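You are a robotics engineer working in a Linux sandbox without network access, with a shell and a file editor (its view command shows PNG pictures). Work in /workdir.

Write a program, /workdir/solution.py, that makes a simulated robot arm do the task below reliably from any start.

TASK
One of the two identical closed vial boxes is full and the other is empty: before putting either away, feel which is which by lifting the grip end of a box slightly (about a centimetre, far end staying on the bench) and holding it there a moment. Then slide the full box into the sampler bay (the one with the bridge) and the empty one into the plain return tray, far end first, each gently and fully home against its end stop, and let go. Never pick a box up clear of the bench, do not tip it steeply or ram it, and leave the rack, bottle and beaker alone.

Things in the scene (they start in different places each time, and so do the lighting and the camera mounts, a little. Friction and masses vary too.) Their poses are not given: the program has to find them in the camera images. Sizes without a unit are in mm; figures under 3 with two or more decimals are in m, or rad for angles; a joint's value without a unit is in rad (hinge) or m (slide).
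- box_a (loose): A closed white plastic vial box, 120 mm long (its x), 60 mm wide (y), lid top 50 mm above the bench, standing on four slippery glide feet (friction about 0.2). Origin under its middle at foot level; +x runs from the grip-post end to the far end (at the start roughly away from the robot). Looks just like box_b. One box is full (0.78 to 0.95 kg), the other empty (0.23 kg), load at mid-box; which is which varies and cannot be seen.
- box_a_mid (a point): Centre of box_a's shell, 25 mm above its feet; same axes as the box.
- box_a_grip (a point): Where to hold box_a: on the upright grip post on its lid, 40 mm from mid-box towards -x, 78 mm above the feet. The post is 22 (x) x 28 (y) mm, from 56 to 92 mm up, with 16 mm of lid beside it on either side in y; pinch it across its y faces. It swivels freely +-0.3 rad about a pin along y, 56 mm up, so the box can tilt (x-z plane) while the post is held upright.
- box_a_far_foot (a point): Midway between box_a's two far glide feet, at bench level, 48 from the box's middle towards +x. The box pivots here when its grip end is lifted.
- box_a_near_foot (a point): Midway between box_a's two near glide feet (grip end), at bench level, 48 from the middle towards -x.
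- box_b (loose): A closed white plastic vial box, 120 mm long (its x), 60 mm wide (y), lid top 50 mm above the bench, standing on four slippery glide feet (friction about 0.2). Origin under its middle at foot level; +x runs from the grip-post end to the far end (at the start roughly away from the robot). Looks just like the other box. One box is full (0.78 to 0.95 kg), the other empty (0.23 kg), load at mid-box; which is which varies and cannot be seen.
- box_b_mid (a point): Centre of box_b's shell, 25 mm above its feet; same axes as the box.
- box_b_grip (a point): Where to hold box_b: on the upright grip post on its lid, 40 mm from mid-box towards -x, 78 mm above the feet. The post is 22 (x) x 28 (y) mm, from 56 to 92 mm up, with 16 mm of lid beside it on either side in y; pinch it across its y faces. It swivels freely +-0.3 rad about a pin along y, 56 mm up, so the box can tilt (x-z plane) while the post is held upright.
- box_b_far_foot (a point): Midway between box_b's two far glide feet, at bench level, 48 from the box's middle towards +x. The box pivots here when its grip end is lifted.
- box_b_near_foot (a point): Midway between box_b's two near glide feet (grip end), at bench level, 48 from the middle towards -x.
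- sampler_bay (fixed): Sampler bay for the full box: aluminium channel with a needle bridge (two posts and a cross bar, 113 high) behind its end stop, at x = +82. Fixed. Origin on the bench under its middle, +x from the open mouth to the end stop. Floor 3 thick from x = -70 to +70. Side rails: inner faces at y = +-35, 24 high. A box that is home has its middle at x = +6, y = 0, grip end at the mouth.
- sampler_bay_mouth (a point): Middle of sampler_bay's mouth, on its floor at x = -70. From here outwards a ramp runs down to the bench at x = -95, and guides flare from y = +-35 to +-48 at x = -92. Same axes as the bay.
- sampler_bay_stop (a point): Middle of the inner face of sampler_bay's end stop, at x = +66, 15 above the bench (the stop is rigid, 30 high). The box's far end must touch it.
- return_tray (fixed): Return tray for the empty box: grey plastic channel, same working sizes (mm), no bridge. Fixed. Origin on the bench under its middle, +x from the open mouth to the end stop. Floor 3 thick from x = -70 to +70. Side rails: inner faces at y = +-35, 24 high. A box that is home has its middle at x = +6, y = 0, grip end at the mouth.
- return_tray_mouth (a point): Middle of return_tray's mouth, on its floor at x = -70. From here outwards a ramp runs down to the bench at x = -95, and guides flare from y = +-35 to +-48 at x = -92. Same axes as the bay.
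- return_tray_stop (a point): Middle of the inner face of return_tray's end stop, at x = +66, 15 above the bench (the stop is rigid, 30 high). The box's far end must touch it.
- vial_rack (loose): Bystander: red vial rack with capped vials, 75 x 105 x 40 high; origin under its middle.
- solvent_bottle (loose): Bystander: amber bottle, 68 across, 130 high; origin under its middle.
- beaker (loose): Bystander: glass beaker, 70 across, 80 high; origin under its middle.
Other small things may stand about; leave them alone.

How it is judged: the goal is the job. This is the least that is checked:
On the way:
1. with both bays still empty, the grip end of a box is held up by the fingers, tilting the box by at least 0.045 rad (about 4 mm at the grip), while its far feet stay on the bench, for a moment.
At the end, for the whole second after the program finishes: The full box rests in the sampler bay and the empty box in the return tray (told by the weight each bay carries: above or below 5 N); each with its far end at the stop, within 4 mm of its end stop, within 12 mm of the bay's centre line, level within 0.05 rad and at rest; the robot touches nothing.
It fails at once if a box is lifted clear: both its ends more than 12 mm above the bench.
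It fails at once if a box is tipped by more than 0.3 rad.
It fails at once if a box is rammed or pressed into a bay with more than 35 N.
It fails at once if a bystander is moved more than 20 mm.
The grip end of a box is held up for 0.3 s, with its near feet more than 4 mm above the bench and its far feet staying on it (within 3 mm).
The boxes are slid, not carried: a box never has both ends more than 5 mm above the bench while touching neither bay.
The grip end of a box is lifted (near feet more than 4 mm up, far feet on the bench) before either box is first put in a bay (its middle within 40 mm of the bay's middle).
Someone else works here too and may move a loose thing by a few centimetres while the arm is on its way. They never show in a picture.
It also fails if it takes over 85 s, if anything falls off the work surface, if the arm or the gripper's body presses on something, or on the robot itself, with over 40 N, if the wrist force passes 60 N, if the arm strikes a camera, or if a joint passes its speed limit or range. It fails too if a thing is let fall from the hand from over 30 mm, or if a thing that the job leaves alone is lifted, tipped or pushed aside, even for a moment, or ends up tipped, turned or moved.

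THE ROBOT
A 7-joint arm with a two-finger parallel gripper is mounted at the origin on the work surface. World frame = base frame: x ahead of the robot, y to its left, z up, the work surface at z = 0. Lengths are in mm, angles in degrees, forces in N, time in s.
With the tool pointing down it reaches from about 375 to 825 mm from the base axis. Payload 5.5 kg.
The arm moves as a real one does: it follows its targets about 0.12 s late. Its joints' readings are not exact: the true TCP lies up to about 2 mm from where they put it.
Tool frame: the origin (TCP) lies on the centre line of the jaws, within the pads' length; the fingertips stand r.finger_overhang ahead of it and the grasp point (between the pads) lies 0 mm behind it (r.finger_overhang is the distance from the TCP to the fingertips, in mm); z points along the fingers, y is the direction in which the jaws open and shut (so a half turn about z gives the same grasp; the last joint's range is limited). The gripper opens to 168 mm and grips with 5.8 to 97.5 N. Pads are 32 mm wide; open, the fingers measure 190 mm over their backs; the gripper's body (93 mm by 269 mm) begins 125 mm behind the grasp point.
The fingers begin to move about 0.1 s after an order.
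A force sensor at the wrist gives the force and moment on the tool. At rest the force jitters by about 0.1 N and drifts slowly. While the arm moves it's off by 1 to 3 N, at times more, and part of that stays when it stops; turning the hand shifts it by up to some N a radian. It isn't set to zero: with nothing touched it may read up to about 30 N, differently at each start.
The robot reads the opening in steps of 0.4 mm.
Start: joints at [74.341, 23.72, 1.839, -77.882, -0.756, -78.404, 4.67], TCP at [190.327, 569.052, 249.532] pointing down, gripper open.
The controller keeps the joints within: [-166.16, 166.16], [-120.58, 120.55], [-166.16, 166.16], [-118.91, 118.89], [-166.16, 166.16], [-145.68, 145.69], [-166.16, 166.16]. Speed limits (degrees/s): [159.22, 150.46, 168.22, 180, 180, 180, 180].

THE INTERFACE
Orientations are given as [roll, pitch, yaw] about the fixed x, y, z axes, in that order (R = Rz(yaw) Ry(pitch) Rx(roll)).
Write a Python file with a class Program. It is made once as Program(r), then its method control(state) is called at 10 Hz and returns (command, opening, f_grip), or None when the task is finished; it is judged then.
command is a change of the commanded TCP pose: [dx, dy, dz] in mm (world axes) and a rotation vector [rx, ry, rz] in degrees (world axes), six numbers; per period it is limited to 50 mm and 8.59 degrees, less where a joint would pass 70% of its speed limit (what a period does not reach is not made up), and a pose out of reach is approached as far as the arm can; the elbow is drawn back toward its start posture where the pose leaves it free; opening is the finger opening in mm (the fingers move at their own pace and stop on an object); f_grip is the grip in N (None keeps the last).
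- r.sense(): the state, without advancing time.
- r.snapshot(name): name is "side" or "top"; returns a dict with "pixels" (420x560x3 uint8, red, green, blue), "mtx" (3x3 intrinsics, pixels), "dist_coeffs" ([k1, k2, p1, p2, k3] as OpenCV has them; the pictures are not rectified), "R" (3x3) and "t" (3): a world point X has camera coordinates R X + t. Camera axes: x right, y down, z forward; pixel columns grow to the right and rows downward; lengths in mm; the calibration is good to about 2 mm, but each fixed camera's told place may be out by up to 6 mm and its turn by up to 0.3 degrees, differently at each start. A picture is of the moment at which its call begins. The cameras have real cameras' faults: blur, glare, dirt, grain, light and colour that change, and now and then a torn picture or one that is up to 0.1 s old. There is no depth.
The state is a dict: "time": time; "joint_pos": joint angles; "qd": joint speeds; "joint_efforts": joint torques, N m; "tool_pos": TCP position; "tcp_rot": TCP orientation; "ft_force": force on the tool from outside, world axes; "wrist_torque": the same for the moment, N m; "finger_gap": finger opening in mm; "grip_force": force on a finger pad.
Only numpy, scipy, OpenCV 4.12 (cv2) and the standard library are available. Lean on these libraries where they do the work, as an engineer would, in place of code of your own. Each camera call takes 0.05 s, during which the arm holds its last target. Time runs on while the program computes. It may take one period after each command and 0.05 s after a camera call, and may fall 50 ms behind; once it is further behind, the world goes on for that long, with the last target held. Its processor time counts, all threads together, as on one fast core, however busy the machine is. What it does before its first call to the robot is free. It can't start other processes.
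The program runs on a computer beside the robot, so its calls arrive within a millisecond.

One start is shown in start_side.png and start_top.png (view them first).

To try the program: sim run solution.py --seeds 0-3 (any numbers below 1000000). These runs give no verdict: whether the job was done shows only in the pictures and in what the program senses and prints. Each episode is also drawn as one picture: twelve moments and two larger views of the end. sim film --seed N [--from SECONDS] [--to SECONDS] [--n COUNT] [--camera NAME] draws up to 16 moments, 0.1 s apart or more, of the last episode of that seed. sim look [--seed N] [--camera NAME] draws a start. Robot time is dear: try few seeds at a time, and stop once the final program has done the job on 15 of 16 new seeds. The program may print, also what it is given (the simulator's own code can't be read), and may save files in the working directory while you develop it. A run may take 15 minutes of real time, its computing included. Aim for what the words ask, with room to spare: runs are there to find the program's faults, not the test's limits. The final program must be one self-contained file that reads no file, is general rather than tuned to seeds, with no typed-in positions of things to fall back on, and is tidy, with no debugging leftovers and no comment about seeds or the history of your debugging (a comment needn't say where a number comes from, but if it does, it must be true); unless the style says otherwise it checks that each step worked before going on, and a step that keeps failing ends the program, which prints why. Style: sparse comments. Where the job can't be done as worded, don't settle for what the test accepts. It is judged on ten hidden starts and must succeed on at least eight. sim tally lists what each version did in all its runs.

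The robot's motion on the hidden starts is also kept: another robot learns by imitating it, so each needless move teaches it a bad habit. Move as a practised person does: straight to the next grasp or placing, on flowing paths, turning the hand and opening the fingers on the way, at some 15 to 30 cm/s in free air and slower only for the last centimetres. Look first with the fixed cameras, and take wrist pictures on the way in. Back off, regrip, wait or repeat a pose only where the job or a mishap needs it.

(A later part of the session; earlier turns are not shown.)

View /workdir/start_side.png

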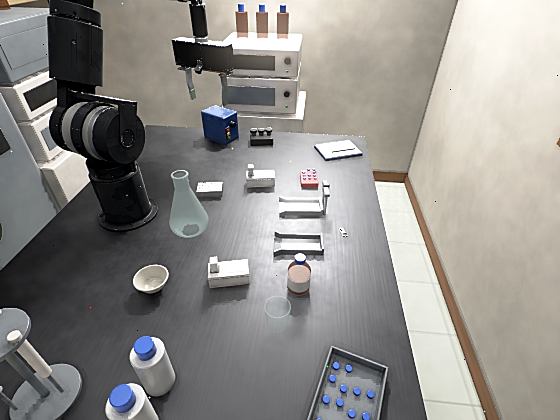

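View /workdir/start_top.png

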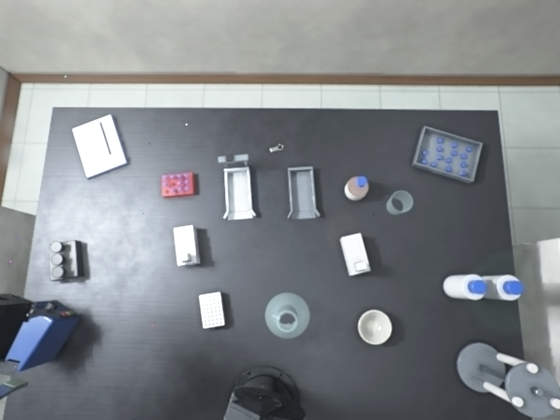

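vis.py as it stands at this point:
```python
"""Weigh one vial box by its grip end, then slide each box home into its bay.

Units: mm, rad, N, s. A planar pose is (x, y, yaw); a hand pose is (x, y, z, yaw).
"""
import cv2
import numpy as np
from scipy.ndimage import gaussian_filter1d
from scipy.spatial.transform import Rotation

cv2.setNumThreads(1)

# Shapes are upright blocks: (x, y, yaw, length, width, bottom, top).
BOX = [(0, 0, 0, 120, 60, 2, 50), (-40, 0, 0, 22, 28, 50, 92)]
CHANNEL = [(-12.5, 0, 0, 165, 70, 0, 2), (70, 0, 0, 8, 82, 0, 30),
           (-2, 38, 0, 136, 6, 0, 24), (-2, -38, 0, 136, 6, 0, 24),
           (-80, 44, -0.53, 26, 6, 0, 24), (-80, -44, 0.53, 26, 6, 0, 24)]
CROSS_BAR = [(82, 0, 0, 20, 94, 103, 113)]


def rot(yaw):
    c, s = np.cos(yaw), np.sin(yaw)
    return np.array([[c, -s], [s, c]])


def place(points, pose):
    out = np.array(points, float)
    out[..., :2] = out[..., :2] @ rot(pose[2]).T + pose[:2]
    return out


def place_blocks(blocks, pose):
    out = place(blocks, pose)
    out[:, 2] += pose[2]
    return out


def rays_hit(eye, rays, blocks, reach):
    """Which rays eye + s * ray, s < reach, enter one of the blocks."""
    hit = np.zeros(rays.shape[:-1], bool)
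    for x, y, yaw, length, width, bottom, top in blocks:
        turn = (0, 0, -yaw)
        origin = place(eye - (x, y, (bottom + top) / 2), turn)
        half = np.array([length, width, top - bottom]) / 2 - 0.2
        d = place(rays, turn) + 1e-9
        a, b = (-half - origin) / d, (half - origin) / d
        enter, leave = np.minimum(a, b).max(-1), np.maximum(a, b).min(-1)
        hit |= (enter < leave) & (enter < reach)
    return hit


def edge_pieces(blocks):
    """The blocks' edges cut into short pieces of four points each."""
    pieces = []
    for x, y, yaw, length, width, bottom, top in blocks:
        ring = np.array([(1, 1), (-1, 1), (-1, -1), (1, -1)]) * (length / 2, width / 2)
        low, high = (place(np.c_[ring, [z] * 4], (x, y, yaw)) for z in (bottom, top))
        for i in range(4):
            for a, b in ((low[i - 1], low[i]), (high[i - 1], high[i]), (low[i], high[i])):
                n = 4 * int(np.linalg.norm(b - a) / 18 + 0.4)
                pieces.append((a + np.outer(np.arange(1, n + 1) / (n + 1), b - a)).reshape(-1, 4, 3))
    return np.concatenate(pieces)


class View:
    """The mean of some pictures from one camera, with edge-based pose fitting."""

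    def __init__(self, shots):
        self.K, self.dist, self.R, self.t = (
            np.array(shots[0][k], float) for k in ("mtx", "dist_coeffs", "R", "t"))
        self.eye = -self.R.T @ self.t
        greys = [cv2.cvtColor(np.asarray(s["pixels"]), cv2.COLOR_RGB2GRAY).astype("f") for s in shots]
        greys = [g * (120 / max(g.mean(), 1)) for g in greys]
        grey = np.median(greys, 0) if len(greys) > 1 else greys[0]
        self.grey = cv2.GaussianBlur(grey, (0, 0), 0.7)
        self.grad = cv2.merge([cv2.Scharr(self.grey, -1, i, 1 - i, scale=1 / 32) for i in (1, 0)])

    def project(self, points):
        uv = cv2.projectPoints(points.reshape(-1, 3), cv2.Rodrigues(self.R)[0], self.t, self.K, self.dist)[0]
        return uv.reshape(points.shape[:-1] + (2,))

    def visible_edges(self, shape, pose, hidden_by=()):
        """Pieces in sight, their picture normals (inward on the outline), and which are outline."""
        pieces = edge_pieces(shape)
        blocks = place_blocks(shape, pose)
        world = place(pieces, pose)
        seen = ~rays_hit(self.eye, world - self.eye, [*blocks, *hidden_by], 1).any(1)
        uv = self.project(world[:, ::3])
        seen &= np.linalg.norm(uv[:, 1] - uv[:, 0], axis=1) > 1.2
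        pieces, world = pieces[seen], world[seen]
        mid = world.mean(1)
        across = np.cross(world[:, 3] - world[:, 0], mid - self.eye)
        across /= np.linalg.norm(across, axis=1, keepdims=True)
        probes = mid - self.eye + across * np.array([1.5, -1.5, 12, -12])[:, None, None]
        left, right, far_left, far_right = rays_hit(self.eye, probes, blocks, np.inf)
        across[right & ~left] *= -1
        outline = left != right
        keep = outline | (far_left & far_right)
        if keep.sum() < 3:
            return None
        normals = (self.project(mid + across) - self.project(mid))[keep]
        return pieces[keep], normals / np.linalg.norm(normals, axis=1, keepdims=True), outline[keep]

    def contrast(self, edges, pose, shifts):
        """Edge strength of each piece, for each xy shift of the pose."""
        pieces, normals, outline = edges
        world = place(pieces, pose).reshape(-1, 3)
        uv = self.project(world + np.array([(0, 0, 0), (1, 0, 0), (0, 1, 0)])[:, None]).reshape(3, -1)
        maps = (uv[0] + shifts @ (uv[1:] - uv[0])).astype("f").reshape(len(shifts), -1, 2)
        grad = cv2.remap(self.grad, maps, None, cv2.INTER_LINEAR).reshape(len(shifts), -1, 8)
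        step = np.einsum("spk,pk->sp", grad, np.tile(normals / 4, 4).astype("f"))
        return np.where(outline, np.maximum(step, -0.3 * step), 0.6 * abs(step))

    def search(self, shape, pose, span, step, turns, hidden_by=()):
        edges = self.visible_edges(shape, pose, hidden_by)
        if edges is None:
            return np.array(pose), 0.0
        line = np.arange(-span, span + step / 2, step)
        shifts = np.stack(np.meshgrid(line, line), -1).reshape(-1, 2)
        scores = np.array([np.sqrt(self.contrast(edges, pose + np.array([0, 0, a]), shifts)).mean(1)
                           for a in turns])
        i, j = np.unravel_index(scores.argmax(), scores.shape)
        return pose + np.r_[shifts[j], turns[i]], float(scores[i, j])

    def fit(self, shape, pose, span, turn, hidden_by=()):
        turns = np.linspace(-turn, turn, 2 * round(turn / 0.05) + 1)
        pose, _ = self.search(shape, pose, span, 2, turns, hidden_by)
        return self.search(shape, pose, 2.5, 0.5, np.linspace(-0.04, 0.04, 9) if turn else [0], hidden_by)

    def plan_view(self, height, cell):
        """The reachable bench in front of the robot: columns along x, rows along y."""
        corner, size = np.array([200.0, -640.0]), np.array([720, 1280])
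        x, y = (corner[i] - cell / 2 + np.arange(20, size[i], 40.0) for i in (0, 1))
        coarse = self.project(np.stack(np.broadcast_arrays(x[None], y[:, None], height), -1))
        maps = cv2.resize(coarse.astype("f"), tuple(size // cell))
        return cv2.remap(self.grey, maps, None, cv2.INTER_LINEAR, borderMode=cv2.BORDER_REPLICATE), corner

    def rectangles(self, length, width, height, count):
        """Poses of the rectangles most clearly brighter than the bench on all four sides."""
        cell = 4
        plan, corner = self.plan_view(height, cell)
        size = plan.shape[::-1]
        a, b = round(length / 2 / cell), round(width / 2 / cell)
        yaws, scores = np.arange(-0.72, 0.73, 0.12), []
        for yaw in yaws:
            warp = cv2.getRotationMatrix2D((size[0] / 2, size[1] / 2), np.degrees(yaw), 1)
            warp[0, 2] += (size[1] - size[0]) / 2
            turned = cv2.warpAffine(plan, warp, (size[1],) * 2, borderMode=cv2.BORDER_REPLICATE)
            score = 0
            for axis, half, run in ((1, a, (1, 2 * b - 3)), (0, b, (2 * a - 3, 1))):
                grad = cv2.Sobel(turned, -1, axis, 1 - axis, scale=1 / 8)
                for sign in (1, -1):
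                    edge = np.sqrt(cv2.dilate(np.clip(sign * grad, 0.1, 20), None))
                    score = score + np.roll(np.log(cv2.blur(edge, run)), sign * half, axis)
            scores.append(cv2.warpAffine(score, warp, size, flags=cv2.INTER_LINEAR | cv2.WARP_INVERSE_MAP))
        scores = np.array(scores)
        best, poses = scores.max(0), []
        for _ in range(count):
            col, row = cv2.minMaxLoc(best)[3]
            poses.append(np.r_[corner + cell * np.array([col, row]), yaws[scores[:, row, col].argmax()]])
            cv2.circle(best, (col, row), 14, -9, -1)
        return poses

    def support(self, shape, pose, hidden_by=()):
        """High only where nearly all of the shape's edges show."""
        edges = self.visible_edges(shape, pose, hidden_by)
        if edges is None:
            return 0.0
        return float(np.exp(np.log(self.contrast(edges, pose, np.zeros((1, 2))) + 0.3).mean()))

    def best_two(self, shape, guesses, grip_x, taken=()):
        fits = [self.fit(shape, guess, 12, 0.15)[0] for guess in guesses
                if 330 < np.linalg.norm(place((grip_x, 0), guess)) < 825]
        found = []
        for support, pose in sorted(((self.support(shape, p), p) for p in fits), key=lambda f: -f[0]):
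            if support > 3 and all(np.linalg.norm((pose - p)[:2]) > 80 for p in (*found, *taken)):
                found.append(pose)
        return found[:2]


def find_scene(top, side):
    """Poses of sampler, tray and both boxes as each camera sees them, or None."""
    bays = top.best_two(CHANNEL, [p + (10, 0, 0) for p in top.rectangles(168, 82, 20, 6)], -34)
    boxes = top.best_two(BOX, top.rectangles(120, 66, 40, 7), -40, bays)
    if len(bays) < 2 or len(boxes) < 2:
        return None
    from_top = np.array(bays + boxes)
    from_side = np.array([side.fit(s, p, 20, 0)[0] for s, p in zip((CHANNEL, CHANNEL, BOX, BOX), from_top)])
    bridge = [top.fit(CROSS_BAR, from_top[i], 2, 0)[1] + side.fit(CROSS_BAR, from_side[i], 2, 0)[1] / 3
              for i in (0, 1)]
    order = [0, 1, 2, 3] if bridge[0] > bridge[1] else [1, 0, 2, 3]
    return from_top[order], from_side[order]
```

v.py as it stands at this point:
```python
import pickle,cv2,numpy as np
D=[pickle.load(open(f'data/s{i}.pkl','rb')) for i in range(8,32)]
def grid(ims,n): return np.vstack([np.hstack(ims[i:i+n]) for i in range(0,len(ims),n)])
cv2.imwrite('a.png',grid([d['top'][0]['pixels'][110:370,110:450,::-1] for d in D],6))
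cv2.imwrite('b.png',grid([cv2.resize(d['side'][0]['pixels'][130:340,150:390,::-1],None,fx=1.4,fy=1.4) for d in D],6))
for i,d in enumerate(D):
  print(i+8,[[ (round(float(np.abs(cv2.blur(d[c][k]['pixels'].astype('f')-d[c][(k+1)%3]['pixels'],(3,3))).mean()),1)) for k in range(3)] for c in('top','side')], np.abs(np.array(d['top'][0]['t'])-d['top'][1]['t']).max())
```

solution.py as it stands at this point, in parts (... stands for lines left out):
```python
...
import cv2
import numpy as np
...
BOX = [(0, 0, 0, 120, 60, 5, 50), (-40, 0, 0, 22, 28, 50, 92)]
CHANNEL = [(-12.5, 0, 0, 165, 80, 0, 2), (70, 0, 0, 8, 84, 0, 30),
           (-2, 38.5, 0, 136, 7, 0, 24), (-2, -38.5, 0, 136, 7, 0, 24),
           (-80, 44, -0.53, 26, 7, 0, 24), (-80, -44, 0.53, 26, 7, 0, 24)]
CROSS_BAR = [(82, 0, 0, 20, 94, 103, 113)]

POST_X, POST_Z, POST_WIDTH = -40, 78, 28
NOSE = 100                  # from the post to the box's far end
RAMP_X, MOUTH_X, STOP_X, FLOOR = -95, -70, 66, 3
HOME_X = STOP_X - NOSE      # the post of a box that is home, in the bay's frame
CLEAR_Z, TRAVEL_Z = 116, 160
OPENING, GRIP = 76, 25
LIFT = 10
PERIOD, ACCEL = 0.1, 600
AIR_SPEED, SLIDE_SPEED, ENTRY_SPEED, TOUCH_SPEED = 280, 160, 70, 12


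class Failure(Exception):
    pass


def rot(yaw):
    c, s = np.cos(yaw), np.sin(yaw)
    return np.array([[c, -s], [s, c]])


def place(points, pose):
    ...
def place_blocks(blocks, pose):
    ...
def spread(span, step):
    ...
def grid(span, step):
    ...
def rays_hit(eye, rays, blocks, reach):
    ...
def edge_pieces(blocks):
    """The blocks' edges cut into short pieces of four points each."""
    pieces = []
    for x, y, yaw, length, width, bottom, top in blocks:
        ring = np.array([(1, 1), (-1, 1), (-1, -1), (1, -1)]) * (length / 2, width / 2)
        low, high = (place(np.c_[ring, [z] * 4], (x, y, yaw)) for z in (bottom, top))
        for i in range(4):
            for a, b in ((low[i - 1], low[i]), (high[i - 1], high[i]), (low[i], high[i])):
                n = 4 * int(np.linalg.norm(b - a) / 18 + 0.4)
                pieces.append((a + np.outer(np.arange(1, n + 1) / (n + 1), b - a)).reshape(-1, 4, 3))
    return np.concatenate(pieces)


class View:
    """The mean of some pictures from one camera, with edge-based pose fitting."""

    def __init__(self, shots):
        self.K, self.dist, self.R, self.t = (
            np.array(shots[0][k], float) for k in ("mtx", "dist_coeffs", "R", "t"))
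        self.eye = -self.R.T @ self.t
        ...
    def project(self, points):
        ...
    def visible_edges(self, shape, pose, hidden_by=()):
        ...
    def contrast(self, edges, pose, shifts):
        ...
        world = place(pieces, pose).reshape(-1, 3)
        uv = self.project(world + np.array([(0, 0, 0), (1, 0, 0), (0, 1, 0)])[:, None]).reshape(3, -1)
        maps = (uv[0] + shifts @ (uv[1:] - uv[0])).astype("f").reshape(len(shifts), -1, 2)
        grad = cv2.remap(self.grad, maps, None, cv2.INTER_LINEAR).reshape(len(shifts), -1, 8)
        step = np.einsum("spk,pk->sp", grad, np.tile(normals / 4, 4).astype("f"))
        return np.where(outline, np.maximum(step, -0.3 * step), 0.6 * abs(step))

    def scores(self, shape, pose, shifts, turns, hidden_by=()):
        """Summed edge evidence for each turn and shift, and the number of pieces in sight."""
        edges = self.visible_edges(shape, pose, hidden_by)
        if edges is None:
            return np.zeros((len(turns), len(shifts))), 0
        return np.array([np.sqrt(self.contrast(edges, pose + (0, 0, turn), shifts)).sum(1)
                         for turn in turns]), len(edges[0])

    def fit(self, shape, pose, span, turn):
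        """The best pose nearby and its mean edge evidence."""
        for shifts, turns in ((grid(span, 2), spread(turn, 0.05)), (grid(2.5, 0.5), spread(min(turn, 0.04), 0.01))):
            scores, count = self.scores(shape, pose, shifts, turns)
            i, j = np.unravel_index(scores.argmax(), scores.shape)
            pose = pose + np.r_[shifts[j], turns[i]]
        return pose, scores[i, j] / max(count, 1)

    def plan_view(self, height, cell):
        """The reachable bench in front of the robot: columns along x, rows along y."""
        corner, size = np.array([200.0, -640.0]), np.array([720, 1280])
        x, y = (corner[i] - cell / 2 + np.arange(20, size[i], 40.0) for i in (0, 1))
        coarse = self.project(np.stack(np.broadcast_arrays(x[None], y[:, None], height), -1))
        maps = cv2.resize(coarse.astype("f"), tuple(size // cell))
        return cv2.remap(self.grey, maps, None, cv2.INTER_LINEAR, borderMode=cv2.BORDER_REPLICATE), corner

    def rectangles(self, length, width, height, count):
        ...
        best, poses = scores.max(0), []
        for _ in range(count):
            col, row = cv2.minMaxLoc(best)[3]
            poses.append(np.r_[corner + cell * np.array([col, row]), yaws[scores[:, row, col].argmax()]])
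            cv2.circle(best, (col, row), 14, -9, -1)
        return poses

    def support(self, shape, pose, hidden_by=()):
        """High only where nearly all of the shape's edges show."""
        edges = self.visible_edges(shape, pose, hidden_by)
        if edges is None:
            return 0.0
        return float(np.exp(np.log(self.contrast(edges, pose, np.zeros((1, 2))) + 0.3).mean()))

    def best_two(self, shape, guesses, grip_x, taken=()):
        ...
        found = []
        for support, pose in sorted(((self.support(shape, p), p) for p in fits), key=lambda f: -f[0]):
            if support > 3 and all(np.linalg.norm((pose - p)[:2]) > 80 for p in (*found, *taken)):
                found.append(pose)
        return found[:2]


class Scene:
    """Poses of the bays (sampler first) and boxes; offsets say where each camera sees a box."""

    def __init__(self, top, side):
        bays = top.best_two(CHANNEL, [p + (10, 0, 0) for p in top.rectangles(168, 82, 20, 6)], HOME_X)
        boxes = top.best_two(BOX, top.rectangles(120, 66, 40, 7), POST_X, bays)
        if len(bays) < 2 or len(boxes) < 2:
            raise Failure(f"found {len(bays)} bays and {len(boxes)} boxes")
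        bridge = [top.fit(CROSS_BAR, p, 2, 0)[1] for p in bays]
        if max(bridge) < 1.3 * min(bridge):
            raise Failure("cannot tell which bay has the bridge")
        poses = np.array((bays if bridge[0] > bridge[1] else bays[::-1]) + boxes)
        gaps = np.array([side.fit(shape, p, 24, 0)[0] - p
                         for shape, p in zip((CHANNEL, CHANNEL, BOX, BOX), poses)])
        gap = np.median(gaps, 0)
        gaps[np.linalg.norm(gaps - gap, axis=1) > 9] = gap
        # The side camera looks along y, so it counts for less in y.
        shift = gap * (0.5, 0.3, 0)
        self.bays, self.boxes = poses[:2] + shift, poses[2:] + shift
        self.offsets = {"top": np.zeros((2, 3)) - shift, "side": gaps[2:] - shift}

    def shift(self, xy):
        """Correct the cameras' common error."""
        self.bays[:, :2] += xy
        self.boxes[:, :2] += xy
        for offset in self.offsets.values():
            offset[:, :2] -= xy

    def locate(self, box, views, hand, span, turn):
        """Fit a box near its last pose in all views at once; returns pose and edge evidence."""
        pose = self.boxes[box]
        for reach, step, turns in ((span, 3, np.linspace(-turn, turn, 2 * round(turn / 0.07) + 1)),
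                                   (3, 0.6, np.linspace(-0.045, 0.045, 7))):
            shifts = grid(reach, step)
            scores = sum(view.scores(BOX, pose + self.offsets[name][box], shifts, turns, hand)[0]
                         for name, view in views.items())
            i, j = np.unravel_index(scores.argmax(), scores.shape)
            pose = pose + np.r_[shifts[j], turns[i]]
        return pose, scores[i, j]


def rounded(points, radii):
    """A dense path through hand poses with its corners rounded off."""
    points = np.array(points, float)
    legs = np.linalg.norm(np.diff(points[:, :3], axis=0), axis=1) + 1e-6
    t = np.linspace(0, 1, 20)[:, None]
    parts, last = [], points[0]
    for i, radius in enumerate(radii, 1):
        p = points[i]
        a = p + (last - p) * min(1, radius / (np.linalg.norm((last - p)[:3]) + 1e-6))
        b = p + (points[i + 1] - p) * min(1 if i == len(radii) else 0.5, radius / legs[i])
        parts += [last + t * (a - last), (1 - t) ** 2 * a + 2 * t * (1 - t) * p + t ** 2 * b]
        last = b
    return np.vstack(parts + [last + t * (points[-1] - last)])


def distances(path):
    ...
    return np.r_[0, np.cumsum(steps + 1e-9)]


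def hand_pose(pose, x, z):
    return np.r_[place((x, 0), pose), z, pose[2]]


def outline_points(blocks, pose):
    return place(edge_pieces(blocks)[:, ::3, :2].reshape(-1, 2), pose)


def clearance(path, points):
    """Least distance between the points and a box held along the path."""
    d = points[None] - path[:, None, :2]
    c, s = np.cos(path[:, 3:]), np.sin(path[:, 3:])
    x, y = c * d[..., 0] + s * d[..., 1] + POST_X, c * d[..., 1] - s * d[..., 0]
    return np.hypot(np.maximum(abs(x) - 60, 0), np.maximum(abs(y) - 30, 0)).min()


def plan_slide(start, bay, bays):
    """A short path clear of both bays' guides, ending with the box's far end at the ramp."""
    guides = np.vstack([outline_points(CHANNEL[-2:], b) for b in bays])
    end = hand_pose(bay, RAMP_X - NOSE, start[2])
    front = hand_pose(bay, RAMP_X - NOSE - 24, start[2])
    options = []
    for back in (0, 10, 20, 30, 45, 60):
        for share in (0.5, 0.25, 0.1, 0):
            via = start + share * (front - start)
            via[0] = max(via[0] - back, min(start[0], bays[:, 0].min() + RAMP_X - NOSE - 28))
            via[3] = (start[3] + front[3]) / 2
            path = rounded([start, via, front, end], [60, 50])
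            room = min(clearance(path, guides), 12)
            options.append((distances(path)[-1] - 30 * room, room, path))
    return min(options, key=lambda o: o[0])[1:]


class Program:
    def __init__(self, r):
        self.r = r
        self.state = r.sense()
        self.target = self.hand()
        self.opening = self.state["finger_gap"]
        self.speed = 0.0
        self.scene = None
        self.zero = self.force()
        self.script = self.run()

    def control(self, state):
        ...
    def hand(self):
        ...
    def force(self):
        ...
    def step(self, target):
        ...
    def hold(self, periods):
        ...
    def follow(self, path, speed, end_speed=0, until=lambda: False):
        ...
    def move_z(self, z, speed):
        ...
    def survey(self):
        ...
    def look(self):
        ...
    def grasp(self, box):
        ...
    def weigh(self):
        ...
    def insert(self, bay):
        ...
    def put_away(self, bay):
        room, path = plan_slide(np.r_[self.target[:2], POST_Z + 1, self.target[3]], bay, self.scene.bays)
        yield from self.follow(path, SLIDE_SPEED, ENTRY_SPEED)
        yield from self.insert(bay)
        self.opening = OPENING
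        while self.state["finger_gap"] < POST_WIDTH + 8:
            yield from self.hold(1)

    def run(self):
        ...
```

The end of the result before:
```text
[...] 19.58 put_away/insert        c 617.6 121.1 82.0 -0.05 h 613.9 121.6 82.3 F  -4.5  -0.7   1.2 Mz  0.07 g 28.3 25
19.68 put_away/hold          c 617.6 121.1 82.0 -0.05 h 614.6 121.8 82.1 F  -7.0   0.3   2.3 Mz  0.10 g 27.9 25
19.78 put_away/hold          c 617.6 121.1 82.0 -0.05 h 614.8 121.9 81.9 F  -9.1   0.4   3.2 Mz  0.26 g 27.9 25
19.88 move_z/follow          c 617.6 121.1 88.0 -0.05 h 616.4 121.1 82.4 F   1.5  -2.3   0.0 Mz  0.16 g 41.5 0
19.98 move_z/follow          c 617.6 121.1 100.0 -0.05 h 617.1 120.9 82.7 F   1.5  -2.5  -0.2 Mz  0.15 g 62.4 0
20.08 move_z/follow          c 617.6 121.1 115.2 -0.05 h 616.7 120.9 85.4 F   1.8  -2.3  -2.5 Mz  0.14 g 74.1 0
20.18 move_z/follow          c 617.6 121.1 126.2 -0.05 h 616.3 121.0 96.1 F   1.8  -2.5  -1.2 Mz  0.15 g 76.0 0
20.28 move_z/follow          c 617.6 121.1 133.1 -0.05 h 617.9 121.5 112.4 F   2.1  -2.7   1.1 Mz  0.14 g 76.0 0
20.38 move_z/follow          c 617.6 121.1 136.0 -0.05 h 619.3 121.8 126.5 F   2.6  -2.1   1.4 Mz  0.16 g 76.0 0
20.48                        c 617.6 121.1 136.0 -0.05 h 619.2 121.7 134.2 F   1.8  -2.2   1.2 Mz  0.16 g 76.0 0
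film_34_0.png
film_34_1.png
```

```bash
cd /workdir; cat > lk.py <<'E'
import pickle,sys
from solution import *
rows=[]
for sd in sys.argv[1:]:
  L=pickle.load(open(f'data/L{sd}.pkl','rb'))
  for c in('top','side'):
    row=[]
    for l in L['looks'][:6]:
        if c not in l['views']: row.append(np.zeros((330,330,3),'u1'));continue
        v=View.__new__(View);v.__dict__=l['views'][c];k=3
        im=cv2.cvtColor(np.clip(cv2.resize(v.grey,None,fx=k,fy=k,interpolation=cv2.INTER_CUBIC),0,255).astype('u1'),cv2.COLOR_GRAY2BGR)
        p=l['pose']+l['off'][c][l['box']];e=v.visible_edges(BOX,p,l['hand'])
        for b in l['hand']:
            cv2.polylines(im,[cv2.convexHull((v.project(edge_pieces([b])).reshape(-1,2)*k).astype('i'))],True,(255,200,0))
        if e:
            for q in v.project(place(e[0],p)).reshape(-1,2): cv2.circle(im,tuple(((q+.5)*k).astype(int).tolist()),1,(0,0,255),-1)
        u=v.project(np.r_[p[:2],60.])*k
        row.append(cv2.getRectSubPix(im,(330,330),tuple(u)))
    rows.append(np.hstack(row+[np.zeros((330,330,3),'u1')]*(6-len(row))))
cv2.imwrite('a.png',np.vstack(rows))
E
python3 lk.py 0 1
```

View /workdir/a.png

View /workdir/pics/film_34_0.png

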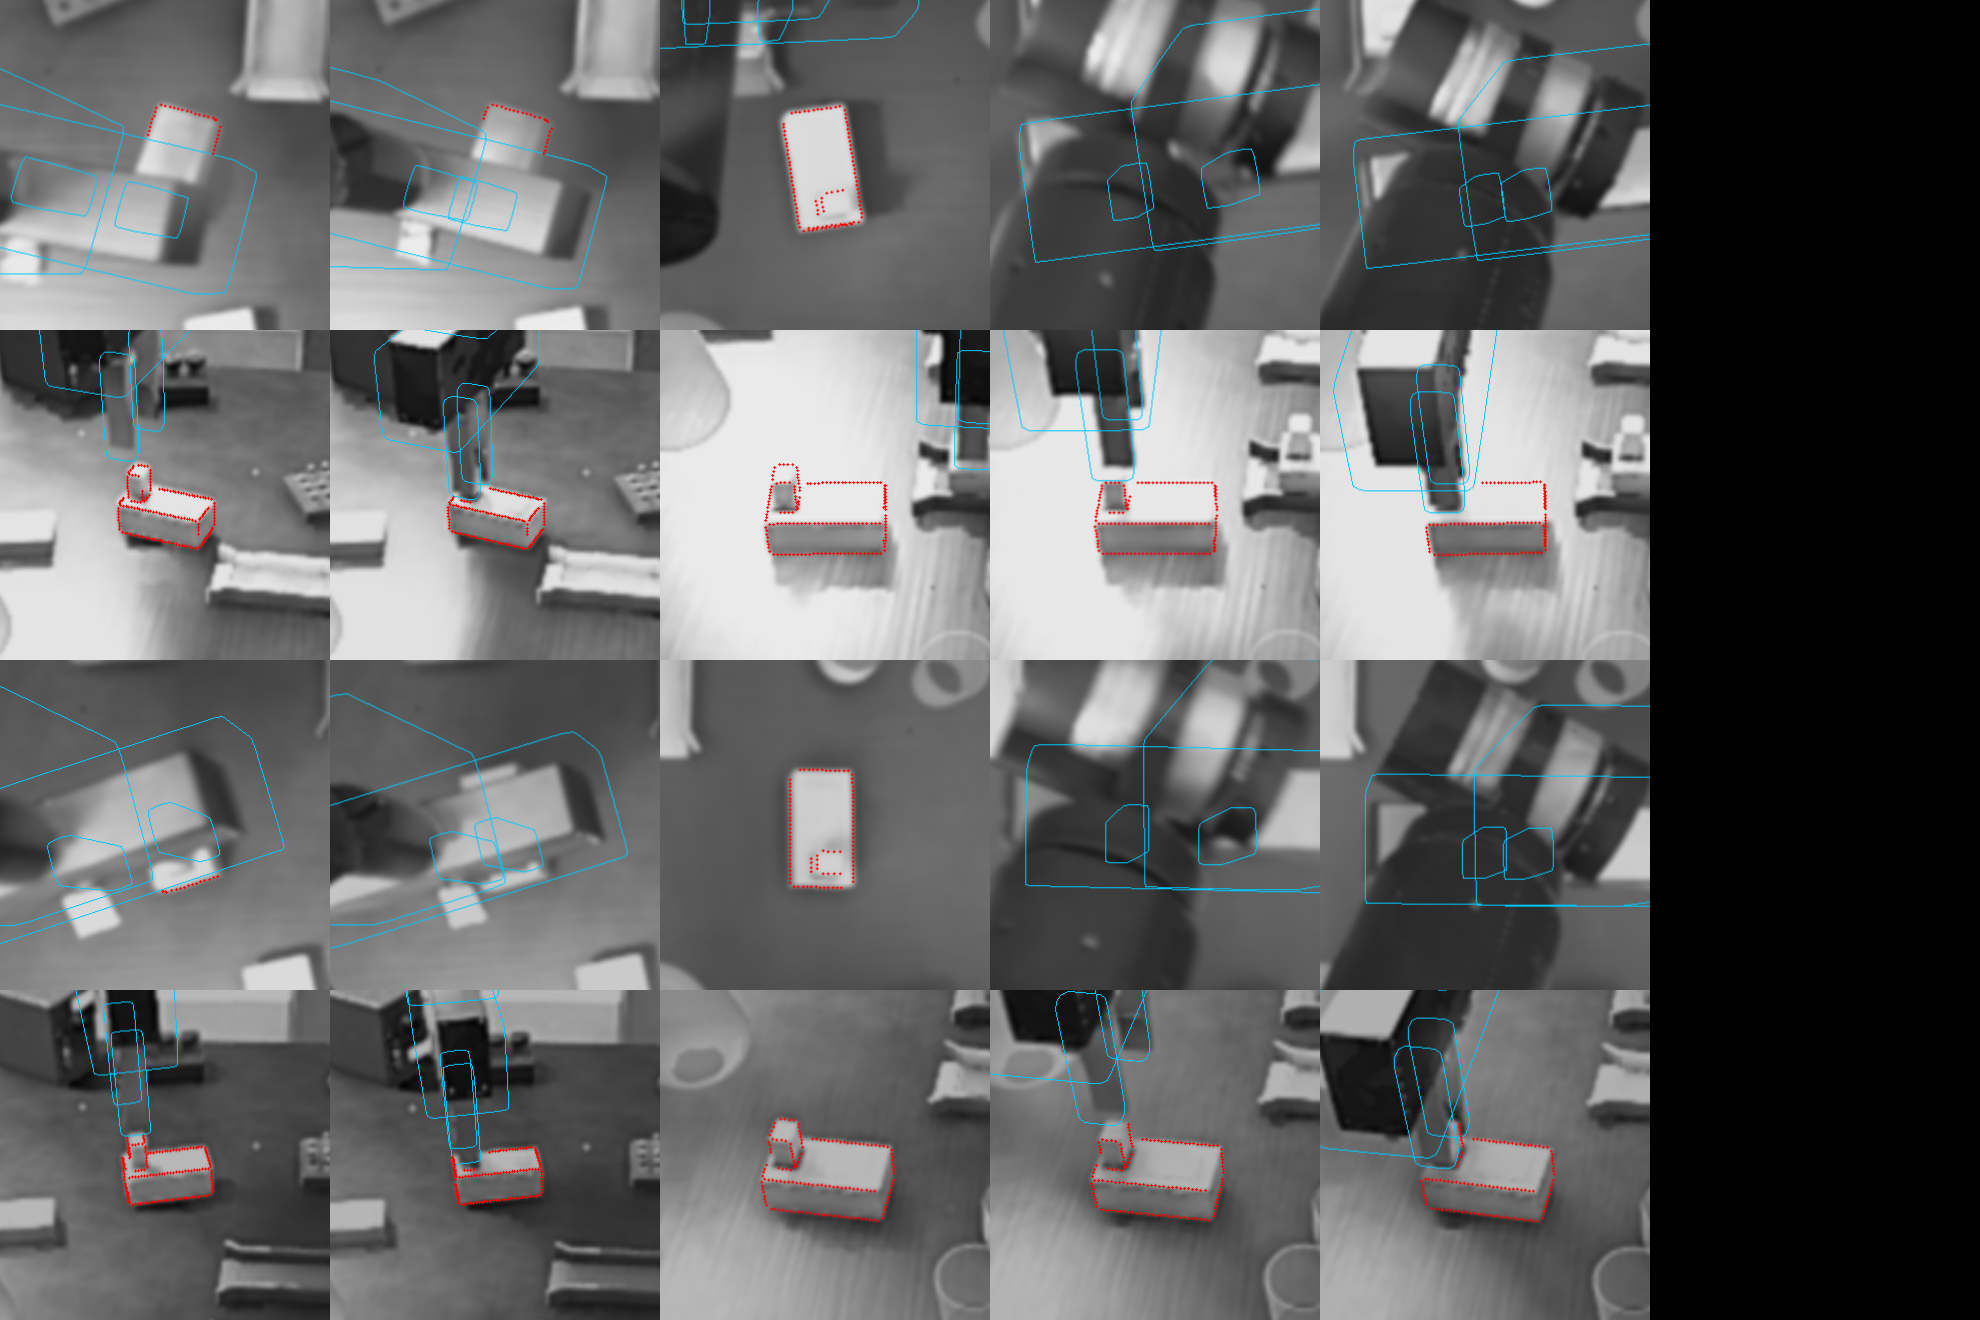

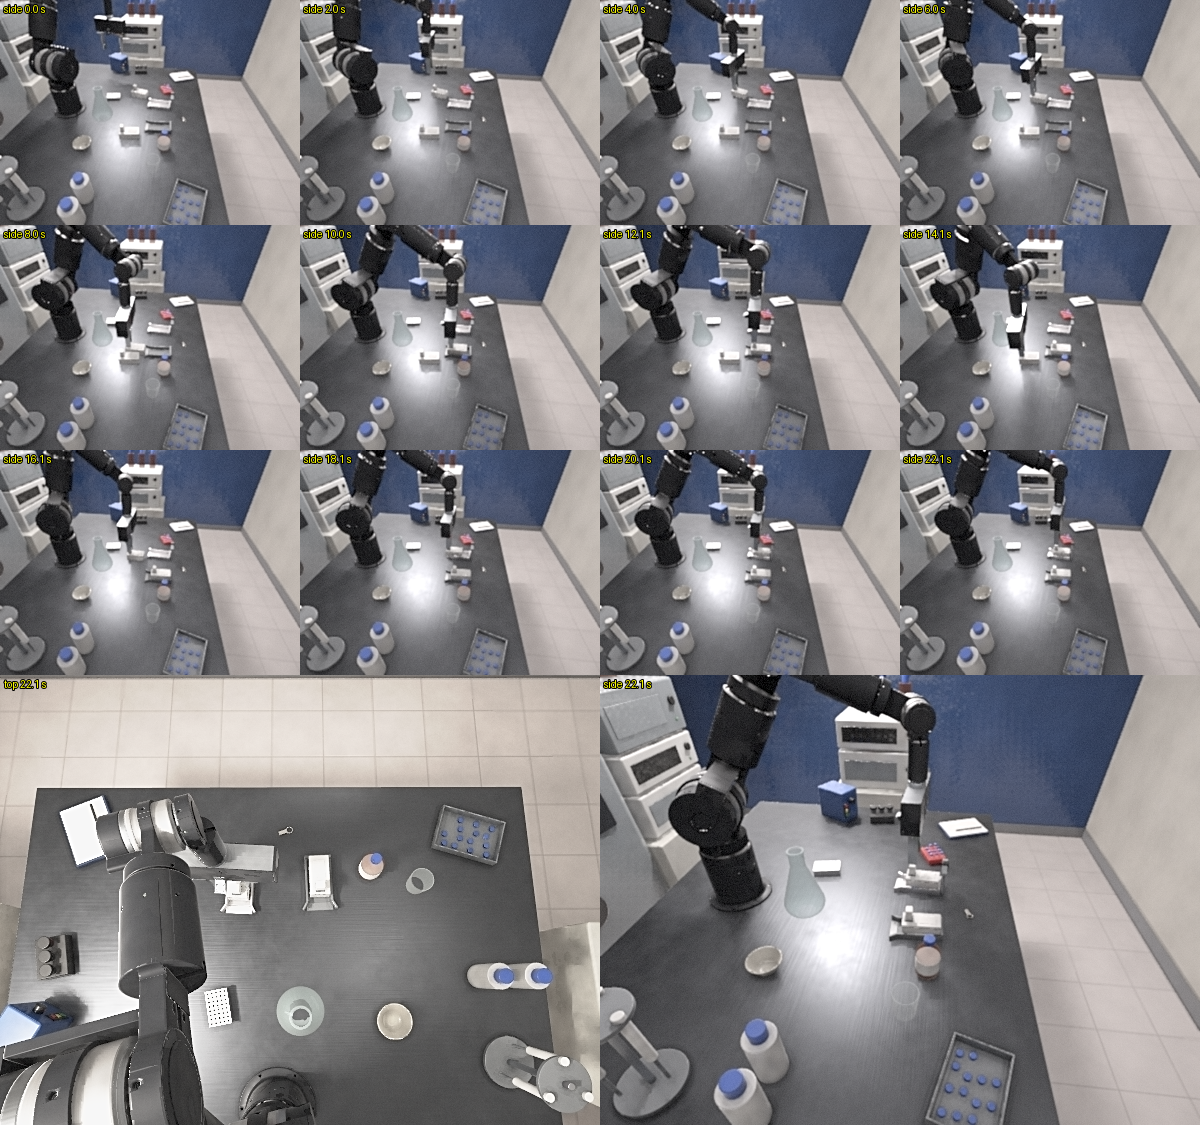

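```bash
cd /workdir; python3 - <<'E'
s=open('solution.py').read()
def rep(a,b,new):
    global s
    i=s.index(a); j=s.index(b,i) if b else len(s)
    s=s[:i]+new+s[j:]
rep('OPENING, GRIP','\n\nclass Failure','''OPENING, RELEASE_OPENING, GRIP = 104, 56, 25
LIFT = 10
SKIM = 2.5                  # the post rides this much high, so the arm does not press the box down
EMPTY_LOAD, FULL_LOAD = (0.2, 2.3), (3.1, 7.0)   # the post carries 48/88 of the weight
MIN_ROOM = 6
PERIOD, ACCEL = 0.1, 600
AIR_SPEED, DESCENT_SPEED, SLIDE_SPEED = 280, 130, 160
ENTRY_SPEED, CHANNEL_SPEED, TOUCH_SPEED = 55, 100, 12
''')
rep('class Scene','def rounded','''class Scene:
    """Poses of the bays (sampler first) and of the boxes."""

    def __init__(self, top, side):
        bays = top.best_two(CHANNEL, [p + (10, 0, 0) for p in top.rectangles(168, 82, 20, 6)], HOME_X)
        boxes = top.best_two(BOX, top.rectangles(120, 66, 40, 7), POST_X, bays)
        if len(bays) < 2 or len(boxes) < 2:
            raise Failure(f"found {len(bays)} bays and {len(boxes)} boxes")
        bridge = [top.fit(CROSS_BAR, p, 2, 0)[1] for p in bays]
        if max(bridge) < 1.3 * min(bridge):
            raise Failure("cannot tell which bay has the bridge")
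        poses = np.array((bays if bridge[0] > bridge[1] else bays[::-1]) + boxes)
        gap = np.median([side.fit(shape, p, 24, 0)[0] - p
                         for shape, p in zip((CHANNEL, CHANNEL, BOX, BOX), poses)], 0)
        # The side camera looks along y, so it counts for less in y.
        poses += gap * (0.5, 0.3, 0)
        self.bays, self.boxes = poses[:2], poses[2:]
        self.side_offsets = np.array([side.fit(BOX, p + gap, 6, 0.02)[0] for p in boxes]) - self.boxes

    def shift(self, xy):
        """Correct the error that the cameras leave in all poses."""
        self.bays[:, :2] += xy
        self.boxes[:, :2] += xy
        self.side_offsets[:, :2] -= xy

    def locate(self, box, side, hand):
        """A box's pose in a side view; its last place wins unless another fits clearly better."""
        last = self.boxes[box] + self.side_offsets[box]
        near, near_score = side.fit(BOX, last, 8, 0.03, hand)
        far, far_score = side.fit(BOX, last, 60, 0.35, hand)
        return (far if far_score > 1.1 * near_score else near) - self.side_offsets[box]


''')
rep('    def fit(','    def plan_view','''    def fit(self, shape, pose, span, turn, hidden_by=()):
        """The best pose nearby and its mean edge evidence."""
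        stages = [(grid(span, 2), spread(turn, 0.05))]
        if span > 30:
            stages = [(grid(span, 4), spread(turn, 0.09)), (grid(6, 2), spread(0.1, 0.05))]
        for shifts, turns in stages + [(grid(2.5, 0.5), spread(min(2 * turn, 0.04), 0.01))]:
            scores = self.scores(shape, pose, shifts, turns, hidden_by)
            i, j = np.unravel_index(scores.argmax(), scores.shape)
            if scores[i, j] > 0:
                pose = pose + np.r_[shifts[j], turns[i]]
        return pose, scores[i, j]

''')
rep('    def scores(','    def fit(','''    def scores(self, shape, pose, shifts, turns, hidden_by):
        edges = self.visible_edges(shape, pose, hidden_by)
        if edges is None:
            return np.zeros((len(turns), len(shifts)))
        return np.array([np.sqrt(self.contrast(edges, pose + (0, 0, turn), shifts)).mean(1) for turn in turns])

''')
s=s.replace("def support(self, shape, pose, hidden_by=()):","def support(self, shape, pose):").replace('''show."""
        edges = self.visible_edges(shape, pose, hidden_by)''','''show."""
        edges = self.visible_edges(shape, pose)''').replace("The mean of some pictures","The median of some pictures")
rep('def plan_slide','class Program','''def plan_slide(start, bay, bays, other_box=None):
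    """The room to spare and a short path that brings a held box's far end to the bay's ramp."""
    obstacles = np.vstack([outline_points(CHANNEL[-2:], b) for b in bays])
    if other_box is not None:
        obstacles = np.vstack([obstacles, outline_points(BOX[:1], other_box)])
    start = np.r_[start[:2], POST_Z + SKIM, start[3]]
    front, end = (hand_pose(bay, RAMP_X - NOSE - gap, start[2]) for gap in (28, 0))
    rearmost = min(start[0], bays[:, 0].min() + RAMP_X - NOSE - 30)
    options = []
    for back in (0, 15, 30, 60):
        for share in (0.5, 0.2, 0):
            via = start + share * (front - start)
            via[0] = max(via[0] - back, rearmost)
            path = rounded([start, via, front, end], [60, 50])
            room = min(clearance(path[::2], obstacles), 12)
            options.append((distances(path)[-1] - 30 * room, room, path))
    return min(options, key=lambda o: o[0])[1:]


''')
s=s.replace("return place(edge_pieces(blocks)[:, ::3, :2].reshape(-1, 2), pose)","return place(np.unique(edge_pieces(blocks)[:, ::3, :2].reshape(-1, 2).round(1), axis=0), pose)")
rep('    def look(',None,'''    def sight(self, box):
        side = View([self.r.snapshot("side")])
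        x, y, z, yaw = self.hand()
        finger = self.state["finger_gap"] / 2 + 7
        hand = [(0, 0, 0, 100, 276, z + 120, z + 230),
                (0, finger, 0, 38, 20, z - 14, z + 125), (0, -finger, 0, 38, 20, z - 14, z + 125)]
        return self.scene.locate(box, side, place_blocks(hand, (x, y, yaw)))

    def recheck(self, box, tolerance=6):
        """Where a box is now; a move is believed only when two pictures agree on it."""
        seen = [self.scene.boxes[box].copy()]
        for _ in range(4):
            pose = self.sight(box)
            if apart(pose, seen[0]) < tolerance:
                return pose
            if any(apart(pose, other) < 6 for other in seen[1:]):
                self.scene.boxes[box] = pose
                return pose
            seen.append(pose)
        return seen[0]

    def reach(self, box):
        """Bring the open fingers round a box's post; False if they meet something."""
        start = self.target
        above, grip = (hand_pose(self.scene.boxes[box], POST_X, z) for z in (TRAVEL_Z, POST_Z))
        if np.linalg.norm((start - grip)[:2]) < 80:
            self.opening = OPENING
            yield from self.move_z(CLEAR_Z + 10, DESCENT_SPEED)
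        else:
            def close_by():
                if self.target[2] > TRAVEL_Z - 10:
                    self.opening = OPENING
                return np.linalg.norm((self.target - grip)[:3]) < 78

            if start[2] < TRAVEL_Z:
                via = np.r_[start[:2], TRAVEL_Z, start[3]]
            else:
                via = start + (above - start) * (0.35, 0.35, 0, 0.35)
            clear = np.r_[grip[:2], CLEAR_Z, grip[3]]
            yield from self.follow(rounded([start, via, above, clear], [50, 60]), AIR_SPEED, 60, close_by)
        self.recheck(box)
        clear, grip = (hand_pose(self.scene.boxes[box], POST_X, z) for z in (CLEAR_Z, POST_Z))
        free = self.force()[2]
        return (yield from self.follow(rounded([self.target, clear, grip], [15]), DESCENT_SPEED,
                                       until=lambda: self.force()[2] - free > 10))

    def pinch(self):
        """Close on the post, zeroing the force sensor while the fingers are still free."""
        self.opening, free = 0, [self.force()]
        for _ in range(20):
            yield from self.hold(1)
            if self.state["grip_force"] > GRIP * 0.6 and self.state["finger_gap"] < POST_WIDTH + 2:
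                break
            if self.state["finger_gap"] > POST_WIDTH + 20:
                free.append(self.force())
        self.zero = np.median(free[-3:], 0)
        return abs(self.state["finger_gap"] - POST_WIDTH) < 2

    def release(self, opening=RELEASE_OPENING):
        self.opening = opening
        for _ in range(20):
            yield from self.hold(1)
            if self.state["finger_gap"] > POST_WIDTH + 8:
                return
        raise Failure("the fingers do not open")

    def grasp(self, box):
        scene = self.scene
        for _ in range(3):
            if not (yield from self.reach(box)):
                self.speed = 0.0
                yield from self.step(self.hand() + (0, 0, 10, 0))
                continue
            if (yield from self.pinch()):
                post = place((POST_X, 0), self.recheck(box, 12))
                axes = rot(self.target[3])
                ahead, aside = (post - self.target[:2]) @ axes
                if abs(ahead) < 10:
                    # The fingers have centred the post: what offset still shows is camera error.
                    scene.shift(-0.7 * np.clip(aside, -12, 12) * axes[:, 1])
                    self.post_ahead = ahead if abs(ahead) > 4 else 0.0
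                    return
            yield from self.release(OPENING)
        raise Failure("could not get hold of a box's post")

    def check_hold(self):
        if self.state["finger_gap"] < POST_WIDTH - 4:
            raise Failure("the post slipped out of the fingers")

    def is_full(self):
        for tries_left in (2, 1, 0):
            yield from self.move_z(POST_Z + LIFT, 34)
            yield from self.hold(2)
            load = (self.zero - (yield from self.hold(6)))[2]
            self.check_hold()
            for full, (least, most) in ((False, EMPTY_LOAD), (True, FULL_LOAD)):
                if least < load < most:
                    print(f"The grip end weighs {load:.1f} N: this box is {'full' if full else 'empty'}.")
                    yield from self.move_z(POST_Z + SKIM, 40)
                    return full
            yield from self.move_z(POST_Z, 40)
            yield from self.release(OPENING)
            yield from self.hold(4)
            if not (tries_left and (yield from self.pinch())):
                raise Failure(f"the grip end's weight, {load:.1f} N, fits neither box")

    def push_in(self, bay):
        """Push until something resists, yielding sideways; returns how far short of home, or None."""
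        axes = rot(bay[2])
        home = HOME_X - self.post_ahead
        x, y = (self.target[:2] - bay[:2]) @ axes
        drag = []
        while x < home + 18:
            self.check_hold()
            push, side = (self.force() - self.zero)[:2] @ axes * (-1, 1)
            reached = (self.hand()[:2] - bay[:2]) @ axes[:, 0]
            drag.append(push)
            if push > (np.median(drag[-10:]) + 4 if reached > home - 10 else 14):
                x = min(x, reached + 1.5)
                break
            y += np.clip(0.5 * (side - np.clip(side, -2.5, 2.5)), -2, 2)
            speed = np.interp(x + NOSE, (MOUTH_X + 5, MOUTH_X + 30), (ENTRY_SPEED, CHANNEL_SPEED))
            x += np.clip(4 * (home - 4 - x), TOUCH_SPEED, speed) * PERIOD
            z = POST_Z + np.interp(x, (RAMP_X, MOUTH_X, home - 10, home), (SKIM, FLOOR + 2, FLOOR + 2, FLOOR + 0.5))
            yield from self.step(np.r_[place((x, y), bay), z, bay[2]])
        else:
            return None
        yield from self.step(np.r_[place((x, y), bay), self.target[2:]])
        return home - reached

    def put_away(self, bay, other_box=None):
        room, path = plan_slide(self.target, bay, self.scene.bays, other_box)
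        yield from self.follow(path, SLIDE_SPEED, ENTRY_SPEED, self.check_slide)
        for _ in range(3):
            short = yield from self.push_in(bay)
            if short is None:
                raise Failure("the box met no end stop")
            if short < 9:
                yield from self.release()
                return
            back = np.r_[place((-15, 0), self.target[[0, 1, 3]]), self.target[2:]]
            yield from self.follow(np.array([self.target, back]), ENTRY_SPEED)
        raise Failure(f"the box keeps jamming {short:.0f} mm short of its end stop")

    def check_slide(self):
        self.check_hold()
        if np.linalg.norm((self.force() - self.zero)[:2]) > 25:
            raise Failure("the box ran into something on the way to its bay")

    def room(self, box, bay, other_pose):
        scene = self.scene
        start = hand_pose(scene.boxes[box], POST_X, POST_Z)
        path = plan_slide(start, scene.bays[bay], scene.bays, other_pose)[1]
        return clearance(path, outline_points(BOX[:1], other_pose))

    def make_way(self, box, other_bay):
        """Leave the held box where the other one can pass it."""
        boxes = self.scene.boxes
        outward = np.sign(boxes[box, 1] - boxes[1 - box, 1])
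        for dy in outward * np.arange(0, 91, 15):
            if self.room(1 - box, other_bay, boxes[box] + (0, dy, 0)) > 2 * MIN_ROOM:
                break
        else:
            raise Failure("the boxes block each other's way")
        boxes[box, 1] += dy
        path = np.array([self.target, self.target + (0, dy, 0, 0)])
        yield from self.follow(path, SLIDE_SPEED, until=self.check_slide)
        yield from self.move_z(POST_Z, 40)
        yield from self.release()

    def run(self):
        scene = self.scene = self.survey()
        box = int(np.linalg.norm(scene.boxes[:, :2] - self.target[:2], axis=1).argmin())
        far_bay = int(abs(scene.bays[:, 1] - scene.boxes[box, 1]).argmax())
        if self.room(box, far_bay, scene.boxes[1 - box]) < MIN_ROOM:
            box = 1 - box
        yield from self.grasp(box)
        self.recheck(1 - box)
        bay = 0 if (yield from self.is_full()) else 1
        if self.room(box, bay, scene.boxes[1 - box]) < MIN_ROOM:
            yield from self.make_way(box, 1 - bay)
            box, bay = 1 - box, 1 - bay
            yield from self.grasp(box)
        yield from self.put_away(scene.bays[bay], scene.boxes[1 - box])
        self.recheck(1 - box)
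        yield from self.grasp(1 - box)
        yield from self.put_away(scene.bays[1 - bay])
        yield from self.move_z(CLEAR_Z + 15, AIR_SPEED)
        print("Both boxes are home.")
''')
s=s.replace("def outline_points",'''def apart(a, b):
    return np.linalg.norm((a - b) * (1, 1, 60))


def outline_points''')
s=s.replace("        self.scene = None\n","        self.scene = None\n        self.post_ahead = 0.0\n")
s=s.replace("The room to spare and a short path that","A short, clear path that").replace("30 * room, room, path))","30 * room, path))").replace("o[0])[1:]","o[0])[1]").replace("room, path = plan_slide","path = plan_slide").replace("other_pose)[1]","other_pose)")
open('solution.py','w').write(s)
E
cat > t4.py <<'E'
import pickle,time
from solution import *
np.set_printoptions(precision=0,suppress=True,linewidth=200)
rng=np.random.default_rng(0)
for i in range(32):
    d=pickle.load(open(f'data/s{i}.pkl','rb'));sc=Scene(View(d['top']),View(d['side']));P=Program.__new__(Program);P.scene=sc
    t=time.time();rm=[P.room(b,k,sc.boxes[1-b]) for b in(0,1) for k in(0,1)];t1=(time.time()-t)/4
    g=np.vstack([outline_points(CHANNEL[-2:], b) for b in sc.bays])
    ps=[plan_slide(hand_pose(sc.boxes[b],-40,78),sc.bays[k],sc.bays,sc.boxes[1-b]) for b in(0,1) for k in(0,1)]
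    E=[];t=time.time()
    for b in(0,1):
        true=sc.boxes[b].copy();e=[]
        for k in range(9):
            a=rng.uniform(0,7);r=rng.uniform(15,50)
            sc.boxes[b]=true+(k>2)*np.r_[r*np.cos(a),r*np.sin(a),rng.uniform(-.25,.25)]
            e.append(apart(sc.locate(b,View([d['side'][k%3]]),()),true))
        sc.boxes[b]=true;E+=[max(e[:3]),max(e[3:])]
    print(i,'room',np.array(rm),'guides',np.array([clearance(p,g) for p in ps]),'minx %.0f'%min(p[:,0].min() for p in ps),'err',np.array(E),'%.3f %.3f'%(t1,(time.time()-t)/18))
E
OMP_NUM_THREADS=1 python3 t4.py
```

```text
0 room [ 33. 287. 274.  21.] guides [16. 16. 16. 13.] minx 427 err [0. 7. 0. 1.] 0.003 0.027
1 room [286. 131. 120. 277.] guides [16. 16. 16. 16.] minx 424 err [1. 1. 0. 1.] 0.004 0.026
2 room [267.  53.  57. 265.] guides [16. 12. 16. 16.] minx 429 err [0. 1. 1. 1.] 0.003 0.023
3 room [304.  73.  54. 288.] guides [16. 16. 16. 16.] minx 420 err [0. 0. 0. 2.] 0.003 0.025
4 room [120. 304. 255.  58.] guides [13. 16. 16. 16.] minx 428 err [1. 1. 1. 1.] 0.003 0.023
5 room [121. 315. 273.  69.] guides [16. 16. 16. 16.] minx 417 err [0. 1. 1. 1.] 0.003 0.025
6 room [235.  98. 108. 257.] guides [16. 16. 13. 16.] minx 430 err [0. 2. 0. 1.] 0.003 0.022
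7 room [ 92. 331. 271.  32.] guides [16. 16. 16. 16.] minx 423 err [1. 2. 0. 2.] 0.003 0.025
8 room [139. 292. 278. 126.] guides [16. 16. 16. 16.] minx 427 err [1. 1. 2. 2.] 0.003 0.023
9 room [ 68. 304. 241.  15.] guides [16. 16. 16. 16.] minx 438 err [ 0.  1.  5. 10.] 0.004 0.026
10 room [302. 102.  62. 262.] guides [16. 16. 16. 16.] minx 429 err [0. 3. 1. 1.] 0.003 0.024
11 room [ 60. 253. 262.  70.] guides [16. 16. 16. 16.] minx 416 err [1. 1. 1. 1.] 0.003 0.028
12 room [123. 280. 299. 130.] guides [16. 16. 16. 16.] minx 421 err [1. 1. 1. 0.] 0.003 0.023
13 room [335. 126.  20. 218.] guides [16. 16. 16. 16.] minx 420 err [0. 1. 1. 1.] 0.003 0.025
14 room [291.  85.  66. 266.] guides [16. 16. 16. 16.] minx 430 err [2. 2. 0. 4.] 0.004 0.023
15 room [310. 106. 110. 314.] guides [16. 16. 16. 16.] minx 433 err [1. 1. 1. 4.] 0.003 0.024
16 room [331. 140.  68. 259.] guides [16. 16. 11. 16.] minx 427 err [1. 1. 0. 0.] 0.003 0.023
17 room [ 39. 278. 311.  77.] guides [16. 16. 16. 16.] minx 414 err [1. 1. 1. 4.] 0.003 0.024
18 room [291.  55.  86. 320.] guides [16. 16. 16. 16.] minx 419 err [1. 1. 0. 1.] 0.003 0.023
19 room [116. 341. 265.  38.] guides [16. 16. 16. 16.] minx 429 err [1. 1. 0. 1.] 0.003 0.026
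20 room [117. 325. 277.  75.] guides [16. 16. 16. 15.] minx 421 err [1. 4. 1. 1.] 0.003 0.024
21 room [118. 291. 205.  43.] guides [16. 16. 16. 16.] minx 434 err [1. 1. 1. 0.] 0.003 0.026
22 room [ 63. 248. 243.  52.] guides [16. 16. 16. 16.] minx 425 err [0. 0. 0. 4.] 0.003 0.023
23 room [ 91. 315. 248.  32.] guides [16. 16. 16. 16.] minx 430 err [1. 1. 1. 4.] 0.003 0.026
24 room [270. 114.  83. 239.] guides [16. 13. 16. 16.] minx 421 err [1. 1. 0. 2.] 0.003 0.023
25 room [318.  94.  34. 257.] guides [16. 16. 16. 16.] minx 416 err [0. 7. 1. 1.] 0.003 0.026
26 room [ 52. 289. 286.  56.] guides [16. 16. 16. 12.] minx 424 err [1. 1. 0. 2.] 0.003 0.023
27 room [271.  42.  53. 294.] guides [16. 16. 16. 16.] minx 436 err [0. 0. 1. 3.] 0.003 0.025
28 room [125. 316. 272.  82.] guides [16. 16. 16. 16.] minx 418 err [0. 0. 0. 1.] 0.003 0.023
29 room [ 51. 262. 362. 149.] guides [16. 16. 16. 12.] minx 416 err [1. 1. 0. 1.] 0.003 0.025
30 room [ 78. 277. 254.  59.] guides [16. 16. 16. 16.] minx 420 err [0. 1. 0. 2.] 0.003 0.023
31 room [329. 134.  43. 241.] guides [16. 16. 16. 16.] minx 424 err [0. 2. 1. 1.] 0.003 0.025
```

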